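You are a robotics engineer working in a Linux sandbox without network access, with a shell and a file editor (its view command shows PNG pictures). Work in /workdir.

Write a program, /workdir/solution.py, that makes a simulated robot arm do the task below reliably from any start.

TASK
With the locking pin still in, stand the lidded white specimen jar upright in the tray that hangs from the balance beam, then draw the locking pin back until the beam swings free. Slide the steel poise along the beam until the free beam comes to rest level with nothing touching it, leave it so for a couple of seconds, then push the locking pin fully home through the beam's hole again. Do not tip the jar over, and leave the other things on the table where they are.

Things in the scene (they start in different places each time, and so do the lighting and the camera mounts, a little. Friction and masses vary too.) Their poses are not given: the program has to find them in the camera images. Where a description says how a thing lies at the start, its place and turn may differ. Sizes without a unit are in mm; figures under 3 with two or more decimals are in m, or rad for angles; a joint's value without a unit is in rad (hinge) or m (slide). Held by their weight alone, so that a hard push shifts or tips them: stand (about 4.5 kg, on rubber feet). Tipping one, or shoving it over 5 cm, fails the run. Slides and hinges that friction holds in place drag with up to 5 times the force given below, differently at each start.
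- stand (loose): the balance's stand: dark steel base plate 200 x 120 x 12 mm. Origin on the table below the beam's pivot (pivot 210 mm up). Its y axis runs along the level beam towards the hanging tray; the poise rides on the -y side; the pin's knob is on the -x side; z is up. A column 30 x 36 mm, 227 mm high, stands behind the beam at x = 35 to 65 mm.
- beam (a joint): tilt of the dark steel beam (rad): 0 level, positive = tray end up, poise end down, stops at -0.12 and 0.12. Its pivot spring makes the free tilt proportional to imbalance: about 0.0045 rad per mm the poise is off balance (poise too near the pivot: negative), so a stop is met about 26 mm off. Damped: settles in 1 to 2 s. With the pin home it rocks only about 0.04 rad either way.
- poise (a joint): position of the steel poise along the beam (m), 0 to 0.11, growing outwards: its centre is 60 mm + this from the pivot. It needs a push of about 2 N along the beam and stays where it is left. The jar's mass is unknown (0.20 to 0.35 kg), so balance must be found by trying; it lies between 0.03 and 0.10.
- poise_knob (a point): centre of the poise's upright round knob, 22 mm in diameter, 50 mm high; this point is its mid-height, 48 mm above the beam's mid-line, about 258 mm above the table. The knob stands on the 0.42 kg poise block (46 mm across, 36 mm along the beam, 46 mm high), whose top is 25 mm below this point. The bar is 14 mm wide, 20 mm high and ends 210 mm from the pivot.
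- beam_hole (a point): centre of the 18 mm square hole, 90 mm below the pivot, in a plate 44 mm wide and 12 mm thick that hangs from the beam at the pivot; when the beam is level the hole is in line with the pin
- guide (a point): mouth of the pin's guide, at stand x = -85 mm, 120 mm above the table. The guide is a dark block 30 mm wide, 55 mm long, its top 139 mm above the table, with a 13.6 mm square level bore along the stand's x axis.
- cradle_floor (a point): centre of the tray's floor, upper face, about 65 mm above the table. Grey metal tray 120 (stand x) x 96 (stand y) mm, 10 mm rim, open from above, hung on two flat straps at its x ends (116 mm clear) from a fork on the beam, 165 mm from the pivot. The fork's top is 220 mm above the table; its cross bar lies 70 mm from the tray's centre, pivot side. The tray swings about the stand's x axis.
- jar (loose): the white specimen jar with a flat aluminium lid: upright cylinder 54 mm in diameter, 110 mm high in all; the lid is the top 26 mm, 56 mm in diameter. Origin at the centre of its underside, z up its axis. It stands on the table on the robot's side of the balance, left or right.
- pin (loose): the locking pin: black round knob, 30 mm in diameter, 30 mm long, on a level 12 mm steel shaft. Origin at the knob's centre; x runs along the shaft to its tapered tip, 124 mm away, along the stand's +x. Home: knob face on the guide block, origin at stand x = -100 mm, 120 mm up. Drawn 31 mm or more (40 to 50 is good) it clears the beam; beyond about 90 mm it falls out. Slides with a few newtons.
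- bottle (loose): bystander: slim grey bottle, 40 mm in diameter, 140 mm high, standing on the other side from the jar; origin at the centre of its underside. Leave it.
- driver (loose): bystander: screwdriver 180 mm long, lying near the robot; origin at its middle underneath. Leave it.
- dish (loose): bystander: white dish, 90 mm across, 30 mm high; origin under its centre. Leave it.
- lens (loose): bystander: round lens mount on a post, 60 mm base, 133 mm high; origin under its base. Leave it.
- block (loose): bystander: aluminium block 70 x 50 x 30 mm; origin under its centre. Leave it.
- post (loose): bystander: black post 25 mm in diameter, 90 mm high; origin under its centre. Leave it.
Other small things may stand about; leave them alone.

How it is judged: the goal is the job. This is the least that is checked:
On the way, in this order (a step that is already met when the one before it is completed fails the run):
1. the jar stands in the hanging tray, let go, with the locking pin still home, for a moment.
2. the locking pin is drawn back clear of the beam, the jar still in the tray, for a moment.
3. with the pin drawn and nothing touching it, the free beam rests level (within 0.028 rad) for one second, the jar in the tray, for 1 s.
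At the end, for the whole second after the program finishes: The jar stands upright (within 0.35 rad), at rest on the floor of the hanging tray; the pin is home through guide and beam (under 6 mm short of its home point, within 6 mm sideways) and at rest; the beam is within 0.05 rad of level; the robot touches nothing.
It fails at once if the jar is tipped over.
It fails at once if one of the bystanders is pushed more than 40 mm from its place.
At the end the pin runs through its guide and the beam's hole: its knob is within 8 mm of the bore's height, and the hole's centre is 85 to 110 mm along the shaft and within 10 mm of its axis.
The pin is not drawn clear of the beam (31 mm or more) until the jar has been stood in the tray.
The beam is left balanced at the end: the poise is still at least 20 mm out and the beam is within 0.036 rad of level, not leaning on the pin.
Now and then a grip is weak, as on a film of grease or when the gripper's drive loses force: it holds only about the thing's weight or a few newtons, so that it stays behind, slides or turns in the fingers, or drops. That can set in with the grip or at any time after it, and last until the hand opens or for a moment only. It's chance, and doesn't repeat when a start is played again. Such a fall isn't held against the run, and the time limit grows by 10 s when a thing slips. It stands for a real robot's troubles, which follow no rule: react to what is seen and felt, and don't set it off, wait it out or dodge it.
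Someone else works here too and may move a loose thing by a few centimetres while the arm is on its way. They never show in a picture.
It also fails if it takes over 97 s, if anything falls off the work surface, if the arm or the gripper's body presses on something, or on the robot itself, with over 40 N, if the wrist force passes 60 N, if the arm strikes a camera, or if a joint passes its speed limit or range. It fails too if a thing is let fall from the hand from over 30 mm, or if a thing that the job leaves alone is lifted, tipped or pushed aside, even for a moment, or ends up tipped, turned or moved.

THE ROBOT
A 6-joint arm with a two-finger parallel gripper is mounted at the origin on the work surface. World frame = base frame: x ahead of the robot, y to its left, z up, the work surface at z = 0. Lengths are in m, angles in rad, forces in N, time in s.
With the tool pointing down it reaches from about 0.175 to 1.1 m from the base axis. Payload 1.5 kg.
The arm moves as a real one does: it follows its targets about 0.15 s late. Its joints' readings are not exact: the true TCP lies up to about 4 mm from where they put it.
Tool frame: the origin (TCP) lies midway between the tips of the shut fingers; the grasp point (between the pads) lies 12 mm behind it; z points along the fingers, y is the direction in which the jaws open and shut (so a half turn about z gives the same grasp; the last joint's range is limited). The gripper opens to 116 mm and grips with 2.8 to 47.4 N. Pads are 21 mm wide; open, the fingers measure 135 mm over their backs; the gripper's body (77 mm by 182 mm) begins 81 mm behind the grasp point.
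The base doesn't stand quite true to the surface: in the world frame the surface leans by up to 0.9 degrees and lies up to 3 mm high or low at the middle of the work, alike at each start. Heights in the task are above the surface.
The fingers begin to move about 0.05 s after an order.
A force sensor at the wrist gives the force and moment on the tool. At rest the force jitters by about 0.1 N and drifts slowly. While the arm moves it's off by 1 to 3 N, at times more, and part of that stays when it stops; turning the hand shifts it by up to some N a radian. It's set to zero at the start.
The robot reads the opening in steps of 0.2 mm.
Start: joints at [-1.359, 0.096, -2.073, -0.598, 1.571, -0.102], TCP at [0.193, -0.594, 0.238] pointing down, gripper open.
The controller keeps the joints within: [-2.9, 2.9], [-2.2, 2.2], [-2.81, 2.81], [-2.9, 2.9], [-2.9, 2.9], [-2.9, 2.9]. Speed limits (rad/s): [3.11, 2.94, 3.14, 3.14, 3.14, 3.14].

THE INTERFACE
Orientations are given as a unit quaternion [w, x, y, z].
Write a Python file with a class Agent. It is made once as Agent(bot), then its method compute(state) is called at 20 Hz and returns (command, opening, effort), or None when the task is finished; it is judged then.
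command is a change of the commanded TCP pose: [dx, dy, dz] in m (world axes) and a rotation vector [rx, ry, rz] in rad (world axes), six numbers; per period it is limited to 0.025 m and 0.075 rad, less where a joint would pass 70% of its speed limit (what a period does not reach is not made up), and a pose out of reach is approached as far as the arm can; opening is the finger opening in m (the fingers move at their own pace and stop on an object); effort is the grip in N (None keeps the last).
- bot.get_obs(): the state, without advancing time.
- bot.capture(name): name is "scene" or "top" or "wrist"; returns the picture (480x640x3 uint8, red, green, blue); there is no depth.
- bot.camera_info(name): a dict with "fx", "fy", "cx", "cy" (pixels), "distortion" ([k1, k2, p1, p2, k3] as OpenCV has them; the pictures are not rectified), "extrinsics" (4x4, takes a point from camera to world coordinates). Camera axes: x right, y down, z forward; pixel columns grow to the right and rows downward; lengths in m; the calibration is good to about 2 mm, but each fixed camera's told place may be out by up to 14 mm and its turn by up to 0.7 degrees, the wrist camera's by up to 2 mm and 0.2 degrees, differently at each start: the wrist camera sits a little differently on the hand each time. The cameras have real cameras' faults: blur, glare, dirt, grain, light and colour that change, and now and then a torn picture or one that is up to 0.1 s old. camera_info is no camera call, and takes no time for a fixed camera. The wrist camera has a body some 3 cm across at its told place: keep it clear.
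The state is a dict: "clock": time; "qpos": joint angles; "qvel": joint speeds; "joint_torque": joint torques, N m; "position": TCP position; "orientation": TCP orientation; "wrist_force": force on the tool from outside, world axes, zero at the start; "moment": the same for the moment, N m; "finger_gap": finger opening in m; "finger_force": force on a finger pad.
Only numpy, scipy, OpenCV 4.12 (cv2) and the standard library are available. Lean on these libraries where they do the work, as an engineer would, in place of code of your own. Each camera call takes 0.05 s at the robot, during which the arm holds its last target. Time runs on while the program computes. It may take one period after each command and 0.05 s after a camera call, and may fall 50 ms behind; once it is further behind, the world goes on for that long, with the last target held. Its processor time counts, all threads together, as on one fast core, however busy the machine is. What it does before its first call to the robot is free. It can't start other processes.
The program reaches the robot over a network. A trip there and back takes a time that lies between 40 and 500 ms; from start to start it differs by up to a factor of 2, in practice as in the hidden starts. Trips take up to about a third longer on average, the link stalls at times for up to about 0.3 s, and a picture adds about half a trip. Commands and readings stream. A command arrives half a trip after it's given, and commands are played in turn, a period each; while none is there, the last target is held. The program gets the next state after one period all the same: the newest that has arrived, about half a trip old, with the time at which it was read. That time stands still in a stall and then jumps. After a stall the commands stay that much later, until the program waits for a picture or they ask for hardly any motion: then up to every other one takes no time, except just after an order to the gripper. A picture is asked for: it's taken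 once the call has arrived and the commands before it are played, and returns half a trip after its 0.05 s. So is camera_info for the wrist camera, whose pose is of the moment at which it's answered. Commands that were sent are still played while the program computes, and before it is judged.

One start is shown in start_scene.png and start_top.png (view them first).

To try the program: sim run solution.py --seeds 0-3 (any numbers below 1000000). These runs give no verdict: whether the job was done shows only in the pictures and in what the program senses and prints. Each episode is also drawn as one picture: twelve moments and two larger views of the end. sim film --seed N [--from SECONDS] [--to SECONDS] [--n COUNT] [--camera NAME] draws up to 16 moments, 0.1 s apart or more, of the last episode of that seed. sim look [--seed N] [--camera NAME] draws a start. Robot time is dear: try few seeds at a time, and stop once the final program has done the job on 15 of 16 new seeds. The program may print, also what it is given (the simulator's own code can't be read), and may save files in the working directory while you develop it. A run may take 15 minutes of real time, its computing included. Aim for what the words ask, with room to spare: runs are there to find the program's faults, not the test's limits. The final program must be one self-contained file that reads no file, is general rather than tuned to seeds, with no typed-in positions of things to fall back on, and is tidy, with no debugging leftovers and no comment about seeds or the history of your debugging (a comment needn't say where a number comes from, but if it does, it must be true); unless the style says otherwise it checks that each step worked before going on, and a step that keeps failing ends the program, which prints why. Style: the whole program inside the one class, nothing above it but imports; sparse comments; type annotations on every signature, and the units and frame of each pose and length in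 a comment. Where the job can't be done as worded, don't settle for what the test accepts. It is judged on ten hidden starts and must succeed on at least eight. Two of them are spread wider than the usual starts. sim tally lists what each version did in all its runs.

View /workdir/start_scene.png

View /workdir/start_top.png

```bash
cd /workdir; ls -la; sim --help; sim run --help; sim look --help; sim film --help; nproc; python3 -V
```

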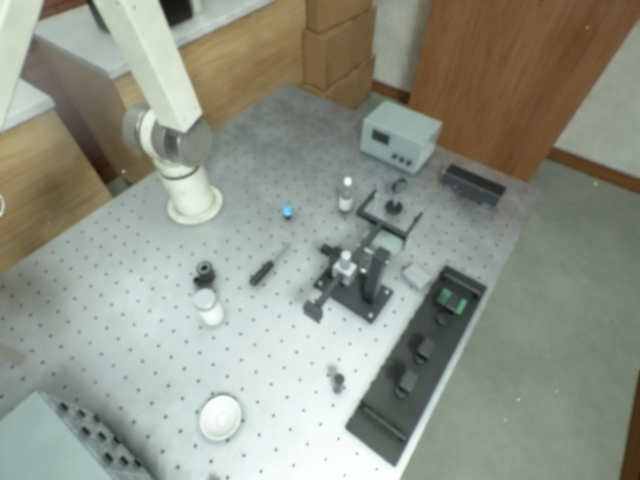

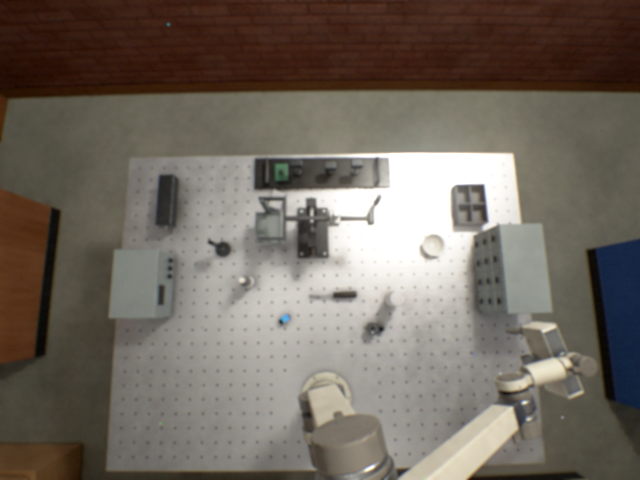

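```text
total 712
drwxr-xr-x  3 agent agent   4096 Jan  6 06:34 .
drwxr-xr-x 23 root  root    4096 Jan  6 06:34 ..
drwxr-xr-x  2 agent agent   4096 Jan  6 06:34 pics
-rw-r--r--  1 agent agent 371265 Jan  1  1970 start_scene.png
-rw-r--r--  1 agent agent 343119 Jan  1  1970 start_top.png
usage: sim [-h] {run,look,film,tally} ...

positional arguments:
  {run,look,film,tally}

options:
  -h, --help            show this help message and exit
usage: sim run [-h] [--seeds SEEDS] [--film] program

positional arguments:
  program

options:
  -h, --help     show this help message and exit
  --seeds SEEDS
  --film
usage: sim look [-h] [--seed SEED] [--camera CAMERA]

options:
  -h, --help       show this help message and exit
  --seed SEED
  --camera CAMERA
usage: sim film [-h] [--seed SEED] [--from START] [--to STOP] [--n N]
                [--camera CAMERA]

options:
  -h, --help       show this help message and exit
  --seed SEED
  --from START
  --to STOP
  --n N
  --camera CAMERA
4
Python 3.13.15
```

```bash
cd /workdir; mkdir -p d; cat > probe.py <<'E'
import numpy as np, cv2, pickle, time
class Agent:
    def __init__(s,bot):
        s.bot=bot; s.n=0
    def compute(s,st):
        if s.n==0:
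            np.set_printoptions(precision=4,suppress=True)
            print(st)
            for c in ("scene","top","wrist"):
                print(c,s.bot.camera_info(c))
                t=s.bot.get_obs()['clock']
                im=s.bot.capture(c); cv2.imwrite(f'/workdir/d/p_{c}.png',im[:,:,::-1])
                print(t,s.bot.get_obs()['clock'])
        s.n+=1
        if s.n>5: return None
        print(st['clock'])
        return np.zeros(6),0.1,None
E
sim run probe.py --seeds 0; ls pics d; for s in 1 2 3 4 5 6; do sim look --seed $s --camera top; done
```

```text
seed 0: ran (2.32 s)
  peaks (forces smoothed over 0.04 s; joint_speed as a share of its limit): {'wrist_N': 0.02, 'joint_speed': 0.0}
  printed:
    {'clock': 0.0, 'qpos': array([-1.3585,  0.096 , -2.0738, -0.5975,  1.5708, -0.1025]), 'qvel': array([ 0.    , -0.0005,  0.    , -0.0018, -0.0007, -0.0003]), 'joint_torque': array([ -0.161 , -20.7848,  16.2335,  -2.3561,  -0.0102,   0.0014]), 'position': array([ 0.1934, -0.5938,  0.2377]), 'orientation': array([-0.0005,  0.8092, -0.5875, -0.0006]), 'wrist_force': array([0., 0., 0.]), 'moment': array([-0.0001, -0.0007,  0.0004]), 'finger_force': 0.0, 'finger_gap': 0.11603}
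    scene {'fx': 349.5733333333333, 'fy': 349.5733333333333, 'cx': 319.68666666666667, 'cy': 246.67333333333332, 'distortion': array([0., 0., 0., 0., 0.]), 'extrinsics': array([[ 0.8419,  0.4413, -0.3106,  0.8017],
           [ 0.5395, -0.6775,  0.4999, -0.4546],
           [ 0.0102, -0.5884, -0.8085,  0.9037],
           [ 0.    ,  0.    ,  0.    ,  1.    ]])}
    0.0 0.15
    top {'fx': 333.42857142857144, 'fy': 333.42857142857144, 'cx': 322.35714285714283, 'cy': 248.07142857142858, 'distortion': array([-0.0317,  0.    ,  0.    ,  0.    ,  0.    ]), 'extrinsics': array([[ 0.0052, -0.9828,  0.1844,  0.3192],
           [-1.    , -0.0061, -0.0041,  0.0093],
           [ 0.0052, -0.1844, -0.9828,  1.3052],
           [ 0.    ,  0.    ,  0.    ,  1.    ]])}
    0.15 0.3667
    wrist {'fx': 392.59, 'fy': 392.01, 'cx': 325.17, 'cy': 239.06, 'distortion': array([-0.0514,  0.0635,  0.0001,  0.0017, -0.0223]), 'extrinsics': array([[-0.9509, -0.3009, -0.0727,  0.2105],
           [-0.3095,  0.9247,  0.2216, -0.66  ],
           [ 0.0005,  0.2332, -0.9724,  0.4167],
           [ 0.    ,  0.    ,  0.    ,  1.    ]])}
    0.4667 0.6667
    0.0
    0.7083
    0.7167
    0.8083
    0.85
seed 0 drawn, picture: /workdir/pics/film_1_0.png
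1 run
d:
p_scene.png
p_top.png
p_wrist.png

pics:
film_1_0.png
picture: /workdir/pics/look_1.png
picture: /workdir/pics/look_2.png
picture: /workdir/pics/look_3.png
picture: /workdir/pics/look_4.png
picture: /workdir/pics/look_5.png
picture: /workdir/pics/look_6.png
```

```bash
cd /workdir; python3 -c "
import cv2,numpy as np
ims=[cv2.imread(f'pics/look_{i}.png') for i in range(1,7)]
print(ims[0].shape)
ims=[cv2.resize(i[130:400,140:500],None,fx=1.8,fy=1.8,interpolation=cv2.INTER_CUBIC) if i.shape[0]==480 else i for i in ims]
cv2.imwrite('d/m.png',np.vstack([np.hstack(ims[:3]),np.hstack(ims[3:])]))"
```

View /workdir/d/m.png

View /workdir/d/p_wrist.png

View /workdir/pics/film_1_0.png

```text
(480, 640, 3)
```

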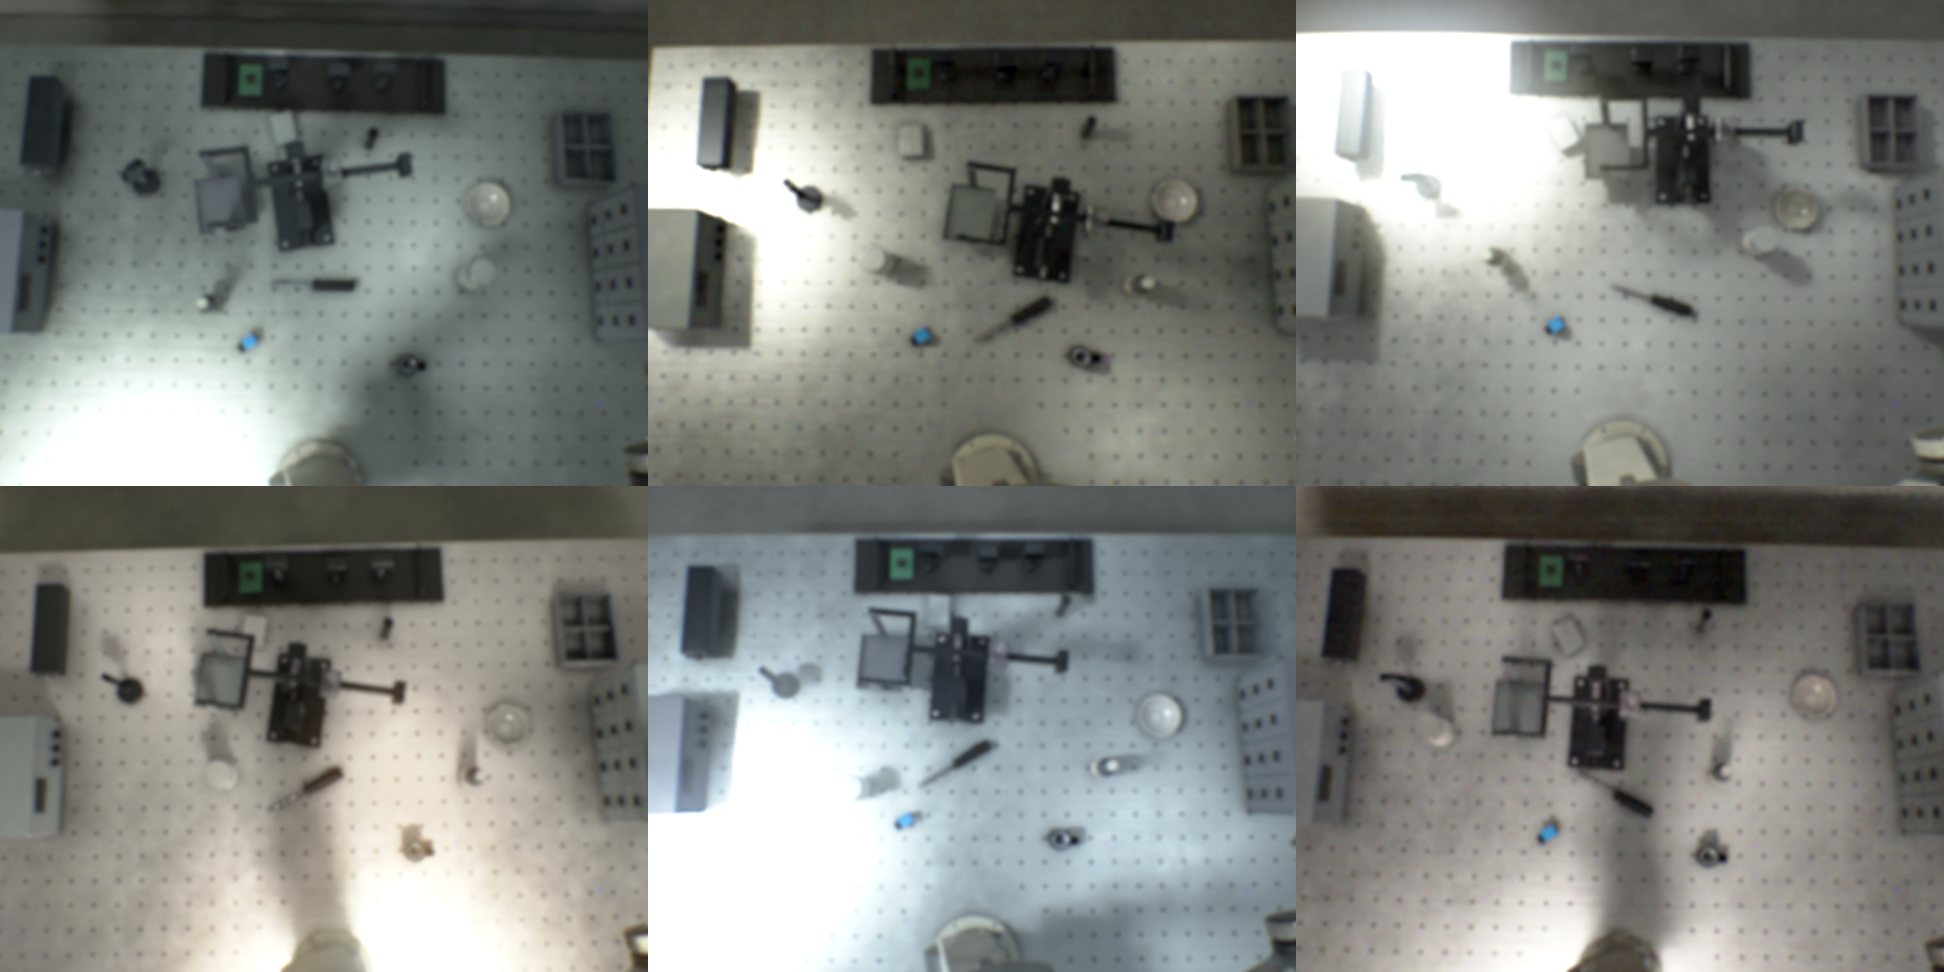

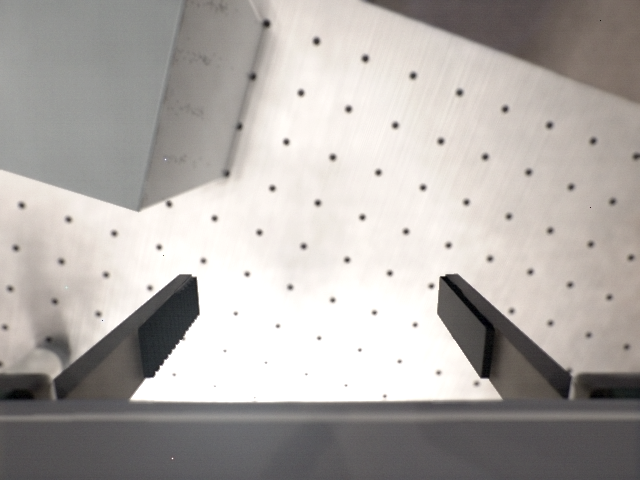

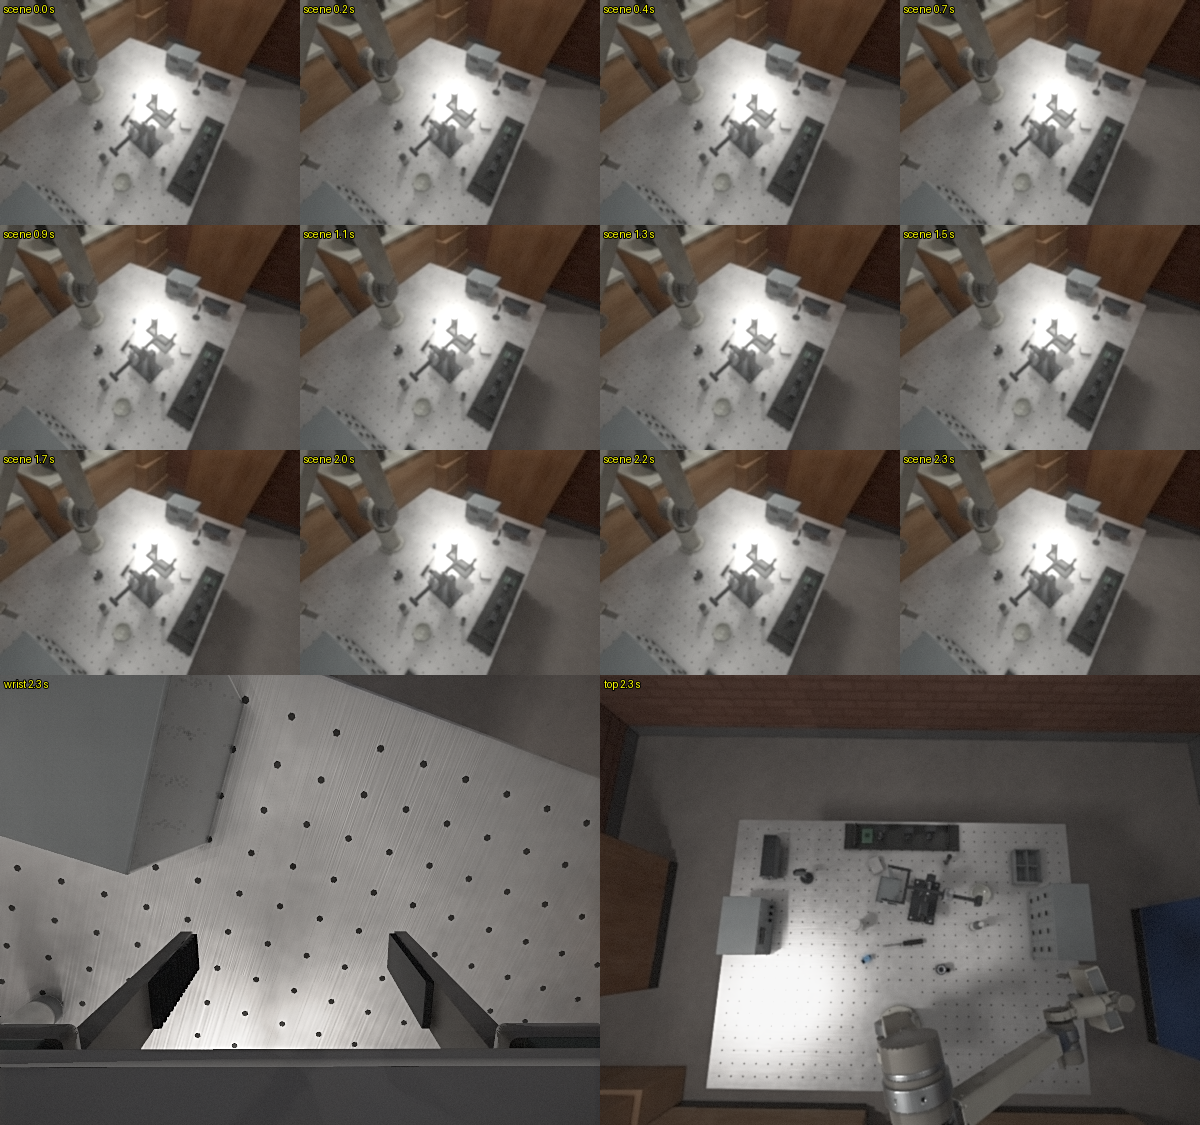

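```bash
cd /workdir; cat > survey.py <<'E'
import numpy as np, cv2, pickle, time, os
from scipy.spatial.transform import Rotation as Rot
def ori(yaw,tilt): return Rot.from_euler('ZY',[yaw,-tilt])*Rot.from_euler('x',np.pi)
class Agent:
    def __init__(s,bot):
        s.bot=bot; s.g=s.run(); s.log=[]; s.pics=[]; s.op=0.116
    def compute(s,st):
        s.st=st; s.log.append(st)
        c=next(s.g,None)
        if c is None:
            n=len([f for f in os.listdir('/workdir/d') if f.startswith('sv')])
            pickle.dump((s.pics,s.log),open(f'/workdir/d/sv{n}.pkl','wb')); print('saved',n); return None
        return c,s.op,None
    def move(s,p,R):
        p=np.array(p); d=p-s.p; r=(R*s.R.inv()).as_rotvec()
        n=int(max(np.linalg.norm(d)/0.02,np.linalg.norm(r)/0.06,4)*1.57)+1
        for w in np.diff((1-np.cos(np.linspace(0,np.pi,n+1)))/2): yield np.r_[d*w,r*w]
        s.p,s.R=p,R
        for i in range(10):
            yield np.zeros(6)
        print(round(s.st['clock'],2),(s.st['position']-p).round(4),s.st['qpos'].round(2),s.st['wrist_force'].round(2))
    def snap(s,c):
        im=s.bot.capture(c); s.pics.append((c,im,s.bot.camera_info(c),s.bot.get_obs()))
    def run(s):
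        s.p=s.st['position']; s.R=Rot.from_quat(s.st['orientation'],scalar_first=True)
        s.snap('top'); s.snap('scene')
        yield from s.move([0.25,-0.5,0.38],ori(-1,0))
        for p,y,t in [([.42,-.22,.36],0,0),([.45,0,.40],0,0),([.42,.22,.36],0,0),([.42,.15,.32],-.3,.6),([.40,0,.30],0,.6),([.42,-.15,.32],.3,.6),([.55,-.1,.34],0,.3),([.55,.12,.34],0,.3),([.42,0,.30],0,1.1)]:
            yield from s.move(p,ori(y,t)); s.snap('wrist')
E
sim run survey.py --seeds 0-2
cat > show.py <<'E'
import pickle,sys,cv2,numpy as np
pics=pickle.load(open(sys.argv[1],'rb'))[0]
ims=[p[1][:,:,::-1] for p in pics if p[0]=='wrist']
while len(ims)%3: ims.append(ims[0]*0)
cv2.imwrite(sys.argv[2],np.vstack([np.hstack(ims[i:i+3]) for i in range(0,len(ims),3)]))
E
for i in 0 1 2; do python3 show.py d/sv$i.pkl d/m$i.png; done
```

View /workdir/d/m0.png

View /workdir/d/m1.png

View /workdir/d/m2.png

```text
seed 0: ran (18.17 s)
  peaks (forces smoothed over 0.04 s; joint_speed as a share of its limit): {'wrist_N': 1.8, 'joint_speed': 0.7}
  printed:
    1.61 [-0.001  -0.0002 -0.0013] [-1.22 -0.19 -2.03 -0.27  1.57 -0.22] [-1.07  0.3  -0.03]
    3.48 [-0.0003 -0.0003  0.0021] [-0.62 -0.39 -2.21 -0.25  1.57 -0.62] [-4.4  -1.95 -0.07]
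    5.21 [-0.0004 -0.0007  0.    ] [-0.14 -0.47 -2.18 -0.14  1.57 -0.14] [-4.35 -2.24 -0.13]
    6.91 [ 0.0003 -0.0006  0.0018] [ 0.35 -0.38 -2.21 -0.25  1.57  0.35] [-4.51 -1.87 -0.01]
    8.64 [ 0.0005 -0.0007  0.0015] [ 0.39 -0.51 -2.63 -1.04  1.2   0.6 ] [-2.83 -1.45 -2.03]
    10.08 [0.0005 0.0012 0.    ] [-0.24 -0.75 -2.8  -1.06  1.71 -0.2 ] [-3.39 -1.8  -1.98]
    11.5 [-0.0015  0.0004 -0.0007] [-0.77 -0.6  -2.61 -0.76  2.09 -0.98] [-3.99 -2.83 -2.57]
    12.91 [-0.0001 -0.0004 -0.    ] [-0.34 -0.25 -2.29 -0.75  1.67 -0.33] [-3.99 -2.04 -1.1 ]
    14.65 [-0.0005 -0.001   0.0007] [ 0.11 -0.24 -2.28 -0.77  1.54  0.11] [-4.12 -2.19 -1.04]
    16.5 [0.0439 0.011  0.0069] [-0.21  0.09 -2.81 -2.37  1.75 -0.1 ] [-2.07 -1.88 -2.88]
    saved 2
seed 1: ran (18.4 s, 0.07 s of it while the program computed)
  peaks (forces smoothed over 0.04 s; joint_speed as a share of its limit): {'wrist_N': 1.75, 'joint_speed': 0.7}
  printed:
    1.59 [-0.001  -0.0002 -0.0008] [-1.22 -0.19 -2.03 -0.27  1.57 -0.22] [ 0.35  0.68 -0.11]
    3.44 [-0.0003 -0.0003  0.0023] [-0.62 -0.39 -2.21 -0.25  1.57 -0.62] [0.96 2.99 0.33]
    5.2 [-0.0005 -0.0004 -0.0001] [-0.14 -0.47 -2.18 -0.14  1.57 -0.14] [0.92 3.14 0.06]
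    6.94 [ 0.0003 -0.0009  0.0017] [ 0.35 -0.39 -2.21 -0.25  1.57  0.35] [0.99 3.17 0.01]
    8.66 [ 0.0005 -0.0004  0.0018] [ 0.39 -0.51 -2.63 -1.04  1.2   0.6 ] [-0.62  2.84  1.  ]
    10.12 [ 0.0005  0.0013 -0.    ] [-0.24 -0.75 -2.8  -1.06  1.71 -0.2 ] [-0.5   3.11  1.28]
    11.54 [-0.0017  0.0005 -0.001 ] [-0.77 -0.6  -2.62 -0.76  2.09 -0.98] [-1.21  3.18  1.21]
    12.99 [-0.     -0.0004  0.    ] [-0.34 -0.25 -2.29 -0.75  1.67 -0.33] [0.41 2.97 0.75]
    14.72 [-0.0007 -0.0011  0.0008] [ 0.11 -0.24 -2.28 -0.77  1.54  0.11] [0.23 3.07 0.68]
    16.6 [0.0445 0.0111 0.0071] [-0.21  0.09 -2.81 -2.37  1.75 -0.1 ] [-2.16  3.14  1.07]
    saved 0
seed 2: ran (17.77 s, 0.05 s of it while the program computed)
  peaks (forces smoothed over 0.04 s; joint_speed as a share of its limit): {'wrist_N': 1.79, 'joint_speed': 0.7}
  printed:
    1.63 [-0.0009 -0.0003 -0.0008] [-1.22 -0.19 -2.03 -0.27  1.57 -0.22] [ 0.15  0.03 -0.15]
    3.49 [-0.0003 -0.0004  0.002 ] [-0.62 -0.39 -2.21 -0.25  1.57 -0.62] [-0.29  0.97  0.04]
    5.17 [-0.0003 -0.0005  0.0001] [-0.14 -0.47 -2.18 -0.14  1.57 -0.14] [-0.22  0.92 -0.17]
    6.81 [ 0.0004 -0.0008  0.0018] [ 0.35 -0.38 -2.21 -0.25  1.57  0.35] [0.06 0.96 0.11]
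    8.48 [ 0.0005 -0.0005  0.0018] [ 0.39 -0.51 -2.63 -1.04  1.2   0.6 ] [-0.14  0.89  0.29]
    9.85 [ 0.0004  0.0012 -0.0001] [-0.24 -0.75 -2.8  -1.06  1.71 -0.2 ] [-0.49  1.14  0.31]
    11.24 [-0.0015  0.0003 -0.0007] [-0.77 -0.6  -2.61 -0.76  2.09 -0.98] [-0.85  1.03  0.49]
    12.6 [-0.0001 -0.0005 -0.    ] [-0.34 -0.25 -2.29 -0.75  1.67 -0.33] [-0.44  0.91  0.08]
    14.29 [-0.0005 -0.0011  0.0007] [ 0.11 -0.24 -2.28 -0.77  1.54  0.11] [-0.24  1.04  0.01]
    16.12 [0.0437 0.011  0.0066] [-0.21  0.09 -2.81 -2.37  1.75 -0.1 ] [-0.96  1.13  0.38]
    saved 1
seed 0 drawn, picture: /workdir/pics/film_4_0.png
seed 1 drawn, picture: /workdir/pics/film_4_1.png
seed 2 drawn, picture: /workdir/pics/film_4_2.png
3 run
```

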